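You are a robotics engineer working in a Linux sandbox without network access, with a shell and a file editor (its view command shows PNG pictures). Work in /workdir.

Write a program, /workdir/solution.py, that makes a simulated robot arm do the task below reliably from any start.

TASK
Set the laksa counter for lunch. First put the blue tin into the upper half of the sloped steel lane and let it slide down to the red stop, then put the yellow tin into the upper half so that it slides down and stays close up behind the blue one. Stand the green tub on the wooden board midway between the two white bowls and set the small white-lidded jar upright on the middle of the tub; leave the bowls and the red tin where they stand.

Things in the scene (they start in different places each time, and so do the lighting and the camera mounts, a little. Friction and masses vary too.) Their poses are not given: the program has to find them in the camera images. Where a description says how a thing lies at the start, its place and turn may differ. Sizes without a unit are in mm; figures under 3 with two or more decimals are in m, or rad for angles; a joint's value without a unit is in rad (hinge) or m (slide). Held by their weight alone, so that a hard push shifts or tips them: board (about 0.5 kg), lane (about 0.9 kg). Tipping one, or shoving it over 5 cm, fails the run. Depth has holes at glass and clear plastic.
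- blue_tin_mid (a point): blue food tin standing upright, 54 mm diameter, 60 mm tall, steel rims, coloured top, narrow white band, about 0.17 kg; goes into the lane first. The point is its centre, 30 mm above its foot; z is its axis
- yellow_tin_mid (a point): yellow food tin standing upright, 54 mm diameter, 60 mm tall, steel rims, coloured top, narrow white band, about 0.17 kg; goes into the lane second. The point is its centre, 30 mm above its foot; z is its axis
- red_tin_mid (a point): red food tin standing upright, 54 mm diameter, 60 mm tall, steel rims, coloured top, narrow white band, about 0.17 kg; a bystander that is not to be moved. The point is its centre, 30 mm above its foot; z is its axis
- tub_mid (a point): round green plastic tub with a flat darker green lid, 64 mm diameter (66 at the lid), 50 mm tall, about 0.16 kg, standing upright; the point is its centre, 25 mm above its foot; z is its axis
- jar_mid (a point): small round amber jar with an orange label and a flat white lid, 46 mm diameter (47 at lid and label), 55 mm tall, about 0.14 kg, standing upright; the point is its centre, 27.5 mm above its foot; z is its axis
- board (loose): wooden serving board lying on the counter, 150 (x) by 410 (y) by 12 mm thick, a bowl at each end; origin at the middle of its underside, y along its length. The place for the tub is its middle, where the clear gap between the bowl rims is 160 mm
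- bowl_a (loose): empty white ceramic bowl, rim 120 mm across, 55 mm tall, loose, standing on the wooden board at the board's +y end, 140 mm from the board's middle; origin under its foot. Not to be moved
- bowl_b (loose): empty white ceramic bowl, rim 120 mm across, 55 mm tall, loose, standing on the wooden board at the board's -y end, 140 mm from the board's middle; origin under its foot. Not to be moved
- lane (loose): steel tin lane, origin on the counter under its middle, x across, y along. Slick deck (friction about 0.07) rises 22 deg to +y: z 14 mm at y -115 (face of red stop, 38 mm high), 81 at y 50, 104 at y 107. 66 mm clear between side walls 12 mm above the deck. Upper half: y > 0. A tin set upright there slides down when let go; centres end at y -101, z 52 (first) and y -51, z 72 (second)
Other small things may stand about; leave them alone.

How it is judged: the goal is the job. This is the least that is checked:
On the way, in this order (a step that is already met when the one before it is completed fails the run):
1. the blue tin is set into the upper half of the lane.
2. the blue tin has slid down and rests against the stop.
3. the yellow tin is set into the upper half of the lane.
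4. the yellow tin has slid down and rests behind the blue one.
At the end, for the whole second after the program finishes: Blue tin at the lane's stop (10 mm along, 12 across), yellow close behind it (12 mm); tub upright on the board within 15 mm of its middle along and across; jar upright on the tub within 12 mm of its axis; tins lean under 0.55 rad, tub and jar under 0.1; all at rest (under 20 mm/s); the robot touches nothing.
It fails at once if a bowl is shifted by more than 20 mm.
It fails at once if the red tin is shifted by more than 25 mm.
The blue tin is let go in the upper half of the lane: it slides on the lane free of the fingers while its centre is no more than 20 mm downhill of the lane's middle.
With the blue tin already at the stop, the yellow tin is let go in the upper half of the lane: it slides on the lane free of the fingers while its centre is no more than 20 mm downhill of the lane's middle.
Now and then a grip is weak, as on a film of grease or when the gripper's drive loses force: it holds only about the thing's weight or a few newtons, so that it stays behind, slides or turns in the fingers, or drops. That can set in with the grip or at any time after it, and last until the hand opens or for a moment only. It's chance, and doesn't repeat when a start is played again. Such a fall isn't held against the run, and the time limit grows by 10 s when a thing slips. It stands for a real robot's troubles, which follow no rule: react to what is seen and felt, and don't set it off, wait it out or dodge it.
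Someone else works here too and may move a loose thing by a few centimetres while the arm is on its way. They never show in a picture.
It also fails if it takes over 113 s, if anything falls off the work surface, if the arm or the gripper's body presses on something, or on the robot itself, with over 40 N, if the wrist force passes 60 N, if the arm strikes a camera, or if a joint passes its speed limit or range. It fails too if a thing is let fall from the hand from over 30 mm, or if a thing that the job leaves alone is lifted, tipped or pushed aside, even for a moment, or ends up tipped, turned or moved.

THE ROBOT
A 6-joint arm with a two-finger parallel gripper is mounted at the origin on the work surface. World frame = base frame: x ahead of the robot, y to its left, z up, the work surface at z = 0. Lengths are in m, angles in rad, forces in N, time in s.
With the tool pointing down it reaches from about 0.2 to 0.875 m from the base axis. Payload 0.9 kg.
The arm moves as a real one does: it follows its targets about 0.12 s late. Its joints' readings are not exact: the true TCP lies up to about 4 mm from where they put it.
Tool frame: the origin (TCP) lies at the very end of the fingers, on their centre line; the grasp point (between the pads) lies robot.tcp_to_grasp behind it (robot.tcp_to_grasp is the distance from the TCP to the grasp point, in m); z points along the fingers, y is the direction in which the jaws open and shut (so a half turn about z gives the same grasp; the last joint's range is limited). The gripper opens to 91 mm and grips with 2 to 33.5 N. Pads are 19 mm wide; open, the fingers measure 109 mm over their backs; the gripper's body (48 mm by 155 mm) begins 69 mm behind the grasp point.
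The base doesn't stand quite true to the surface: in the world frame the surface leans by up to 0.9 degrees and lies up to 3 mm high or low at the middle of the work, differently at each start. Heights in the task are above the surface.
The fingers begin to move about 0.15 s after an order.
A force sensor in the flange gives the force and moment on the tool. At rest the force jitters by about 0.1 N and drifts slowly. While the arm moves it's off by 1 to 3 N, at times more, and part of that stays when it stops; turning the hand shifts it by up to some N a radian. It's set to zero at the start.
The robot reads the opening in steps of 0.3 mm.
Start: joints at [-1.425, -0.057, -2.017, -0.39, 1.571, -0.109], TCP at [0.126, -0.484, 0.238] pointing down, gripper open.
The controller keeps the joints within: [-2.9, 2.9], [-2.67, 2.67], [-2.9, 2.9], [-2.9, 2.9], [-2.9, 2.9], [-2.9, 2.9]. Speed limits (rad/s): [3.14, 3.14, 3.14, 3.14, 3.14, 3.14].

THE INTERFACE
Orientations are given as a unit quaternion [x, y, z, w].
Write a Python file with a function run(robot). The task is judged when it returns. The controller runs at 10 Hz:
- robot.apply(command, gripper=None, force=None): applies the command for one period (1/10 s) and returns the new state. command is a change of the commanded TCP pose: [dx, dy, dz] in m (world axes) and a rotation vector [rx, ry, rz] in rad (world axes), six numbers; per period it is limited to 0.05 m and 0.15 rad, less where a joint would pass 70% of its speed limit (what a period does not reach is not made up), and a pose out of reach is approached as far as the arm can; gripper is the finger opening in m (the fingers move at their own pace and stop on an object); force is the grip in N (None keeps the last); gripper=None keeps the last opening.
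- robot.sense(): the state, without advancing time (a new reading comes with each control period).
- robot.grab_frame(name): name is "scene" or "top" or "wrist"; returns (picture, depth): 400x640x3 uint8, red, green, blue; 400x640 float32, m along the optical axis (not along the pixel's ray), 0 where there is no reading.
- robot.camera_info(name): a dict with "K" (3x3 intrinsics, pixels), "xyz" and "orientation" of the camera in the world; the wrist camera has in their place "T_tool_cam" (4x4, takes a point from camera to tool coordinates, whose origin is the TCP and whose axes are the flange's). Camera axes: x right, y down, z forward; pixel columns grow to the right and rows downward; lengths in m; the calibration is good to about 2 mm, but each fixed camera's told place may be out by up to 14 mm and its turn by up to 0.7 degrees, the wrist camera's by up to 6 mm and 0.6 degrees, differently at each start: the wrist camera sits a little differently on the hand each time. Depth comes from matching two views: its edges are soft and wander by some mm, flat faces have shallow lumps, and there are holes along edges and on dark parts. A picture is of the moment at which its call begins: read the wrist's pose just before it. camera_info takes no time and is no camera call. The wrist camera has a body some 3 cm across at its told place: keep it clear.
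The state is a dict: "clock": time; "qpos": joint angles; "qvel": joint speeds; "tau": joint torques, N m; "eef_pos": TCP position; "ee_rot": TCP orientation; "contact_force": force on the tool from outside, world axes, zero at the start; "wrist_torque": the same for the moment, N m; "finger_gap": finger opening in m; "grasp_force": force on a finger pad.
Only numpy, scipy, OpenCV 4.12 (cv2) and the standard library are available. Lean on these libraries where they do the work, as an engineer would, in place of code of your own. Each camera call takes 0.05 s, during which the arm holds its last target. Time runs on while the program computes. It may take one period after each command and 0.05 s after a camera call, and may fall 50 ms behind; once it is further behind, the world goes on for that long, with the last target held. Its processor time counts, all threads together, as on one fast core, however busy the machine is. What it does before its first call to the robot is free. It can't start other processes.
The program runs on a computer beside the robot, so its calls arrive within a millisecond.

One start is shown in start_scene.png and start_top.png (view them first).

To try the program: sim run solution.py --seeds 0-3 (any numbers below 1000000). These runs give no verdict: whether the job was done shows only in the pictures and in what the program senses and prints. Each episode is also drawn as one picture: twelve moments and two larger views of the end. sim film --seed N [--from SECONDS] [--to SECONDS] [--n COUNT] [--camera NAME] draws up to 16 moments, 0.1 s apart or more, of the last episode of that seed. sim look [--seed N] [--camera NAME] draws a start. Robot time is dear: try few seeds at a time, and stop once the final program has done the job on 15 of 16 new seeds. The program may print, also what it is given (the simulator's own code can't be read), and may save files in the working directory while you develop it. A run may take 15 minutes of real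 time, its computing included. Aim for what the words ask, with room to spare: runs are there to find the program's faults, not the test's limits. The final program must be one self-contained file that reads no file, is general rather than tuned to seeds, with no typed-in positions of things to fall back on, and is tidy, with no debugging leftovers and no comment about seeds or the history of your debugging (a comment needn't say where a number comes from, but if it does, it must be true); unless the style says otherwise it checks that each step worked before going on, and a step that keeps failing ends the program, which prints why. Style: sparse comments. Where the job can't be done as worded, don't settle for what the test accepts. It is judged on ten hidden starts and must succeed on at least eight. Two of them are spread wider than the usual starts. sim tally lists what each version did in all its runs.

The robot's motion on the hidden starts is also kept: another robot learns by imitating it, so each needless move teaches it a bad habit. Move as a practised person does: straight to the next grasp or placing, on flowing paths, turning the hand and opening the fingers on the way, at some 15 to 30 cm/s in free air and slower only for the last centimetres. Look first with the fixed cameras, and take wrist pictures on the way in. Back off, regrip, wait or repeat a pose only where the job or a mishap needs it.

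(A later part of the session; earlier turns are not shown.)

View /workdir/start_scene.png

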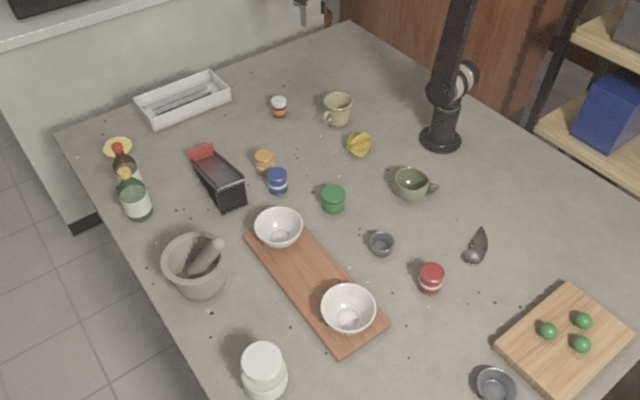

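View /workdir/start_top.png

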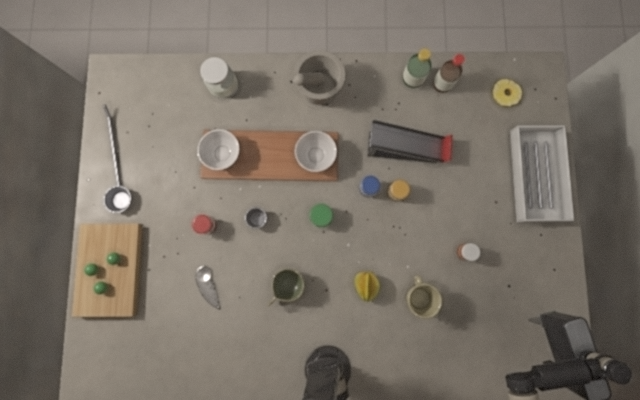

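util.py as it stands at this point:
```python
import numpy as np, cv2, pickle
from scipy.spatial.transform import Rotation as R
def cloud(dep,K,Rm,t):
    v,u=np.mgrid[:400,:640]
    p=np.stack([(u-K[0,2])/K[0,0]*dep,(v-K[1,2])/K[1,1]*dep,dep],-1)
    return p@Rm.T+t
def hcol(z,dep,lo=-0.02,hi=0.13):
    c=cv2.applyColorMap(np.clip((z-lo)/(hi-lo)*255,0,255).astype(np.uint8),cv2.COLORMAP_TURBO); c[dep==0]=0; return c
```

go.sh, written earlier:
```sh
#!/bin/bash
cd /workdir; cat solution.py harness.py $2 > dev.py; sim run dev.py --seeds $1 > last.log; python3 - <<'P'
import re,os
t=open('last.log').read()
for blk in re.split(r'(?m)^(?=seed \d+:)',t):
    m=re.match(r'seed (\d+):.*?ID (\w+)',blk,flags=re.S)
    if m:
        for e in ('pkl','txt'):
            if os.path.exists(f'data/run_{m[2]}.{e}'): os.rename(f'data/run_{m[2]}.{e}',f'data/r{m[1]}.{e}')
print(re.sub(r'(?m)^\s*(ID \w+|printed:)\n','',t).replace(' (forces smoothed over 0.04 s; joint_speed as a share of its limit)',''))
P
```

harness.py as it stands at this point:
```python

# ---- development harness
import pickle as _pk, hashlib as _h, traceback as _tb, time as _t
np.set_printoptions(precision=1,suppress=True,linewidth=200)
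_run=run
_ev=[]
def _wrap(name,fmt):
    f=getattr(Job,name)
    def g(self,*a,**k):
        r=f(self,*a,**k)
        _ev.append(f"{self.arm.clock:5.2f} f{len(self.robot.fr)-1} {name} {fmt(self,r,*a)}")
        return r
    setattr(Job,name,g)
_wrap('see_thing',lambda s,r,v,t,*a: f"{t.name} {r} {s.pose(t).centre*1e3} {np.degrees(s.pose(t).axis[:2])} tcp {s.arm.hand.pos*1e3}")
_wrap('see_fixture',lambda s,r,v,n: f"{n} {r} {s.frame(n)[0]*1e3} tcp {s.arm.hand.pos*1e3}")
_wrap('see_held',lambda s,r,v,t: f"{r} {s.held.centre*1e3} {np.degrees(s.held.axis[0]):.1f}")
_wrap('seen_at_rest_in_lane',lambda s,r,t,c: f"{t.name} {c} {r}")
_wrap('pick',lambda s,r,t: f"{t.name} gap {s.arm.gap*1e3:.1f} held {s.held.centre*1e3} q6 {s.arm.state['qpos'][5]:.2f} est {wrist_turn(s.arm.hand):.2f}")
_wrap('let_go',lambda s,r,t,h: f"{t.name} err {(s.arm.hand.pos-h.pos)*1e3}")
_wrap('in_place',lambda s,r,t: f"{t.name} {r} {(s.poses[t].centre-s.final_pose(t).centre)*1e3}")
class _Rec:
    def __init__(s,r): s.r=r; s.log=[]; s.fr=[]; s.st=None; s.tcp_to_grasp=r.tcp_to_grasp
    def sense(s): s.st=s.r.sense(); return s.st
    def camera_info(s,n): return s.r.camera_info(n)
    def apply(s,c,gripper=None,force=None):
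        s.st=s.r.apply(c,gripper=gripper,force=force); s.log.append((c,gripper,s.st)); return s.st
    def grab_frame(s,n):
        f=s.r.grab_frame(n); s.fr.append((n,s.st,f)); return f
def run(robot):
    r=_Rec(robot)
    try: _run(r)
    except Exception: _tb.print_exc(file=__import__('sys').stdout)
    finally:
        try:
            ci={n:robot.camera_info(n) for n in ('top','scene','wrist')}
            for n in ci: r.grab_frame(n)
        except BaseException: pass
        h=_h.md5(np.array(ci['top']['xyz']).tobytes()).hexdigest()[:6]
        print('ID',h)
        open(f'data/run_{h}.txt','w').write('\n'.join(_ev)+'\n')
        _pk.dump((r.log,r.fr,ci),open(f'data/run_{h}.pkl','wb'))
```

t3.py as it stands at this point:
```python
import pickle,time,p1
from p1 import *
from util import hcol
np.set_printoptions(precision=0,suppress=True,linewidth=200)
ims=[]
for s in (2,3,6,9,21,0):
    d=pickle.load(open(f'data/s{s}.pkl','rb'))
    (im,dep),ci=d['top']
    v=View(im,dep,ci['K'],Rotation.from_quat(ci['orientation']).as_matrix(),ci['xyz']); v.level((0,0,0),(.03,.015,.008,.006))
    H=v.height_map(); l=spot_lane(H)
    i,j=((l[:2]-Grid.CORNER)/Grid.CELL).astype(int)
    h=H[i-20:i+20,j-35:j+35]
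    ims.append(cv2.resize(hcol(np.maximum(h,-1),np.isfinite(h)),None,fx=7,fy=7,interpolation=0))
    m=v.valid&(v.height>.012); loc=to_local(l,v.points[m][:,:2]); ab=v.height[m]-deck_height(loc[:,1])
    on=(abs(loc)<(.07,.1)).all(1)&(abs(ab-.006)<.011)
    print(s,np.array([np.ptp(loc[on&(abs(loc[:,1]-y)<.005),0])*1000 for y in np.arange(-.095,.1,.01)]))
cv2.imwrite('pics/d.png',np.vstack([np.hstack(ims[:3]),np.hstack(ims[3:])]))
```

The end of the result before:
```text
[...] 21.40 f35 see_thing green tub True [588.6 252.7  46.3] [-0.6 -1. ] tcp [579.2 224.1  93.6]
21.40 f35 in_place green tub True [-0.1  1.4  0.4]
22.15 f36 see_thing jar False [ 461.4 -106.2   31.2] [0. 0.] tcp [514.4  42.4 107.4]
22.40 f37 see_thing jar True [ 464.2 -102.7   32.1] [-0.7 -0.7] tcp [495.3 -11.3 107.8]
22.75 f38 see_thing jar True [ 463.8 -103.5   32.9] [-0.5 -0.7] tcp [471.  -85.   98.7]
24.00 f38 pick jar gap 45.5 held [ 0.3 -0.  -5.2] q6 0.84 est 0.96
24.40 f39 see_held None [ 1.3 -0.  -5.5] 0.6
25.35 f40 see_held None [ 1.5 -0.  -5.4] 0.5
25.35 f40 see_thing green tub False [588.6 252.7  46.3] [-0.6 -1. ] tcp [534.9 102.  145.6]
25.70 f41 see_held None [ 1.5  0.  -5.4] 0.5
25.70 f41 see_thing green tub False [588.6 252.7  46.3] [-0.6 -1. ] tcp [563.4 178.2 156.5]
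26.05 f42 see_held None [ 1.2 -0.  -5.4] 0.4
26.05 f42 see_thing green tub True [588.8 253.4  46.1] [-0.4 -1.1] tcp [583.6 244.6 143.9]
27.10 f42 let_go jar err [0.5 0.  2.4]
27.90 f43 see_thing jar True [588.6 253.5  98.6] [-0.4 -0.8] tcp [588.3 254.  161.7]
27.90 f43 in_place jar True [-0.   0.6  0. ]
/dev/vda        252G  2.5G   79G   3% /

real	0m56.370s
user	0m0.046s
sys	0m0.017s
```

View /workdir/pics/film_28_0.png

```bash
cd /workdir; ls -la data/r0*; wc -l solution.py; python3 - <<'E'
s=open('harness.py').read()
s=s.replace("""        _pk.dump((r.log,r.fr,ci),open(f'data/run_{h}.pkl','wb'))""","""        fr=[(n,st,(cv2.imencode('.jpg',im,[cv2.IMWRITE_JPEG_QUALITY,97])[1],cv2.imencode('.png',np.uint16(np.minimum(d,6)*10000+.5))[1])) for n,st,(im,d) in r.fr[:110]]
        _pk.dump((r.log,fr,ci),open(f'data/run_{h}.pkl','wb'))""")
open('harness.py','w').write(s)
E
cat >> util.py <<'E'
def load(s):
    log,fr,ci=pickle.load(open(f'data/r{s}.pkl','rb'))
    return log,[(n,st,(cv2.imdecode(a,-1),np.float32(cv2.imdecode(b,-1))/10000)) for n,st,(a,b) in fr],ci
E
cat > tr.py <<'E'
from util import *
import sys
np.set_printoptions(precision=1,suppress=True,linewidth=200)
log=pickle.load(open(f'data/r{sys.argv[1]}.pkl','rb'))[0]
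for a,b in zip(sys.argv[2::2],sys.argv[3::2]):
  for c,g,st in log:
    if float(a)<=st['clock']<=float(b): print(f"{st['clock']:.2f}",c[:3]*1e3,st['eef_pos']*1e3,'F',st['contact_force'],f"gap {st['finger_gap']*1e3:.1f} g {st['grasp_force']:.1f}",g and round(g,3))
  print()
E
cat > fr.py <<'E'
from util import *
import sys
log,fr,ci=load(sys.argv[1]); ims=[fr[int(k)][2][0][...,::-1] for k in sys.argv[2:]]
if len(ims)%2: ims.append(ims[0]*0)
cv2.imwrite('pics/d.png',np.vstack([np.hstack(ims[i:i+2]) for i in range(0,len(ims),2)]))
E
./go.sh 1-2; cat data/r1.txt | grep -v see_held; grep -h -e at_rest -e False data/r2.txt
```

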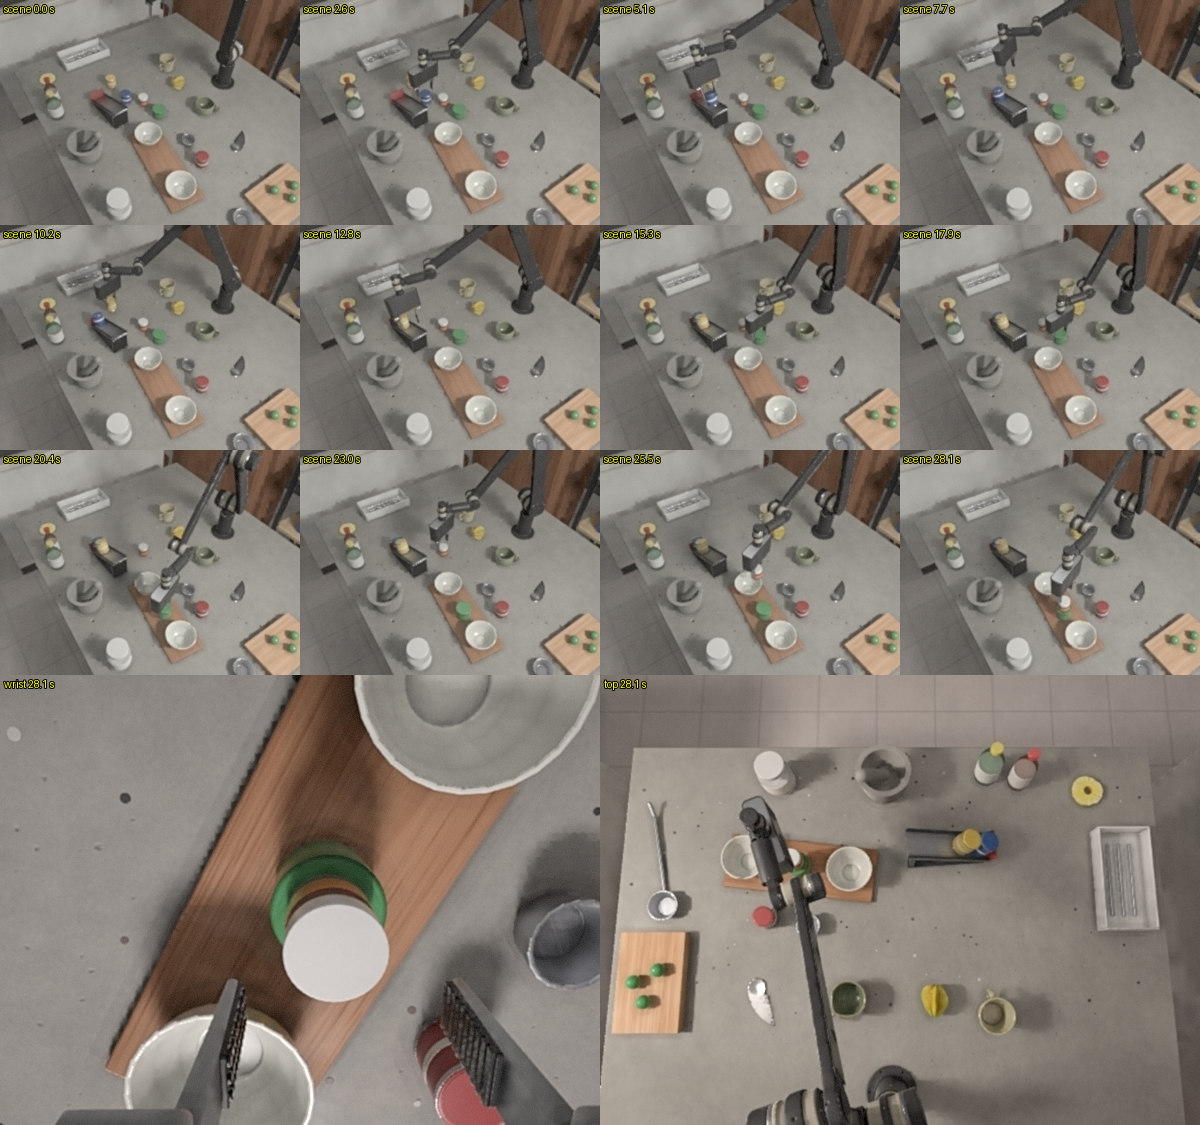

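```text
-rw-r--r-- 1 agent agent 67108864 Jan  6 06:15 data/r0.pkl
-rw-r--r-- 1 agent agent     4570 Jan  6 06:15 data/r0.txt
847 solution.py
seed 1: ran (31.68 s, 0.28 s of it while the program computed)
  peaks: {'wrist_N': 3.23, 'joint_speed': 0.34}
    The counter is set.
seed 2: ran (30.94 s, 0.24 s of it while the program computed)
  peaks: {'wrist_N': 2.85, 'joint_speed': 0.35}; upsets: ['blue_tin was moved 19 mm at 2.4 s']
    3.1 s: the blue tin is not where it was
    The counter is set.
seed 1 drawn, picture: /workdir/pics/film_30_1.png
seed 2 drawn, picture: /workdir/pics/film_30_2.png
2 run

 3.25 f2 see_thing blue tin False [476.4 398.5  34. ] [0. 0.] tcp [414.8 247.1 133.5]
 3.50 f3 see_thing blue tin True [486.7 385.3  34.1] [ 0.7 -0.5] tcp [437.4 297.2 125.9]
 3.85 f4 see_thing blue tin True [486.9 384.6  33.9] [ 0.5 -0.3] tcp [470.4 366.3 108.2]
 5.10 f4 pick blue tin gap 53.5 held [-1.   0.  -3.8] q6 2.15 est 2.24
 5.95 f6 see_fixture lane False [625.1 179.5 -29.5] tcp [525.4 337.8 144.2]
 6.30 f7 see_fixture lane True [626.  174.8 -25.6] tcp [575.4 273.5 162.4]
 6.65 f8 see_fixture lane True [625.5 174.9 -27.1] tcp [620.2 214.7 156.3]
 7.70 f8 let_go blue tin err [0.8 0.4 2.7]
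 8.20 f9 seen_at_rest_in_lane blue tin scene False
 8.20 f10 seen_at_rest_in_lane blue tin top False
 8.60 f11 seen_at_rest_in_lane blue tin scene True
 9.85 f12 see_thing yellow tin False [ 506.6 -403.    32.7] [0. 0.] tcp [ 534.1 -258.   116.6]
10.10 f13 see_thing yellow tin True [ 506.1 -407.    33.7] [ 0.3 -0.2] tcp [ 525.2 -311.3  114.4]
10.45 f14 see_thing yellow tin True [ 506.2 -408.1   34.2] [ 0.4 -0.3] tcp [ 509.2 -390.1   98.8]
11.60 f14 pick yellow tin gap 53.5 held [-0.2 -0.  -4.7] q6 0.68 est 0.76
13.85 f16 see_fixture lane False [625.5 174.9 -27.1] tcp [595.4  54.5 162.3]
14.20 f17 see_fixture lane True [625.2 169.6 -29.8] tcp [612.2 136.3 169.3]
14.55 f18 see_fixture lane True [625.1 169.3 -24. ] tcp [624.4 198.1 151.8]
15.60 f18 let_go yellow tin err [ 0.8 -0.5  1.6]
16.10 f19 seen_at_rest_in_lane yellow tin scene True
16.75 f20 see_thing green tub False [ 461.8 -135.3   27.4] [0. 0.] tcp [530.2   4.2 124.7]
17.00 f21 see_thing green tub True [ 463.  -135.5   28. ] [ 0.4 -0.2] tcp [505.4 -44.6 121.4]
17.35 f22 see_thing green tub True [ 463.1 -135.8   28.6] [ 0.4 -0.1] tcp [ 472.8 -116.3  102.7]
18.60 f22 pick green tub gap 63.7 held [ 0.3 -0.  -4.8] q6 1.17 est 1.29
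19.45 f24 see_fixture board True [  661.2  -278.8 -3039.1] tcp [ 525.8 -176.2  115.5]
19.80 f25 see_fixture board True [  662.7  -279.9 -3022.2] tcp [ 593.8 -225.8  116.2]
20.15 f26 see_fixture board True [  662.4  -277.4 -3027.6] tcp [ 651.1 -271.2   93. ]
21.20 f26 let_go green tub err [ 0.2 -0.6  2.3]
21.70 f27 see_thing green tub True [ 662.2 -277.2   39.1] [ 0.3 -0.1] tcp [ 651.5 -249.5   86.5]
21.70 f27 in_place green tub True [-0.2  0.2  0.3]
23.25 f28 see_thing jar False [420.4 290.1  31.4] [0. 0.] tcp [486.7 135.8 107.6]
23.50 f29 see_thing jar False [420.4 290.1  31.4] [0. 0.] tcp [464.9 186.1 109. ]
23.75 f30 see_thing jar True [419.4 293.9  31.7] [-0.1 -0.4] tcp [441.8 237.  107.5]
24.10 f31 see_thing jar True [419.1 294.   31.6] [ 0.4 -0.3] tcp [420.  292.9  78.5]
25.15 f31 pick jar gap 45.5 held [-1.1  0.  -5.6] q6 2.08 est 2.18
27.30 f33 see_thing green tub False [ 662.2 -277.2   39.1] [ 0.3 -0.1] tcp [ 592.7 -114.4  147.4]
27.65 f34 see_thing green tub True [ 662.7 -277.3   38.7] [ 0.1 -0. ] tcp [ 626.3 -190.   153.5]
28.00 f35 see_thing green tub True [ 662.5 -277.2   38.9] [ 0.4 -0.1] tcp [ 655.4 -261.5  143.7]
29.15 f35 let_go jar err [1.  0.7 2.2]
29.95 f36 see_thing jar True [ 663.4 -275.3   91.8] [ 0.4 -0.2] tcp [ 662.8 -276.9  154. ]
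29.95 f36 in_place jar True [0.8 2.  0.4]
 2.40 f2 see_thing blue tin False [437.7 150.9  34.1] [0. 0.] tcp [371.6  20.  137.1]
 2.65 f3 see_thing blue tin False [437.7 150.9  34.2] [0. 0.] tcp [396.8  67.9 127.4]
 2.90 f4 see_thing blue tin False [437.7 150.9  34.1] [0. 0.] tcp [420.7 115.7 112. ]
 4.05 f5 in_place blue tin False [-241.4  444.1  -16.7]
10.00 f14 seen_at_rest_in_lane blue tin scene False
10.00 f15 seen_at_rest_in_lane blue tin top False
10.40 f16 seen_at_rest_in_lane blue tin scene False
10.40 f17 seen_at_rest_in_lane blue tin top True
11.60 f18 see_thing yellow tin False [333.7 300.6  35.9] [0. 0.] tcp [419.6 189.2 129.6]
11.85 f19 see_thing yellow tin False [333.7 300.6  35.7] [0. 0.] tcp [385.7 233.4 127.2]
15.40 f22 see_fixture lane False [ 679.5 -193.9 -136.9] tcp [577.  -25.1 160.2]
17.65 f25 seen_at_rest_in_lane yellow tin scene False
17.65 f26 seen_at_rest_in_lane yellow tin top False
18.05 f27 seen_at_rest_in_lane yellow tin scene False
18.05 f28 seen_at_rest_in_lane yellow tin top False
18.45 f29 seen_at_rest_in_lane yellow tin scene False
18.45 f30 seen_at_rest_in_lane yellow tin top True
22.10 f34 see_fixture board False [594.8 320.6 -94.7] tcp [537.2 171.  117.9]
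```

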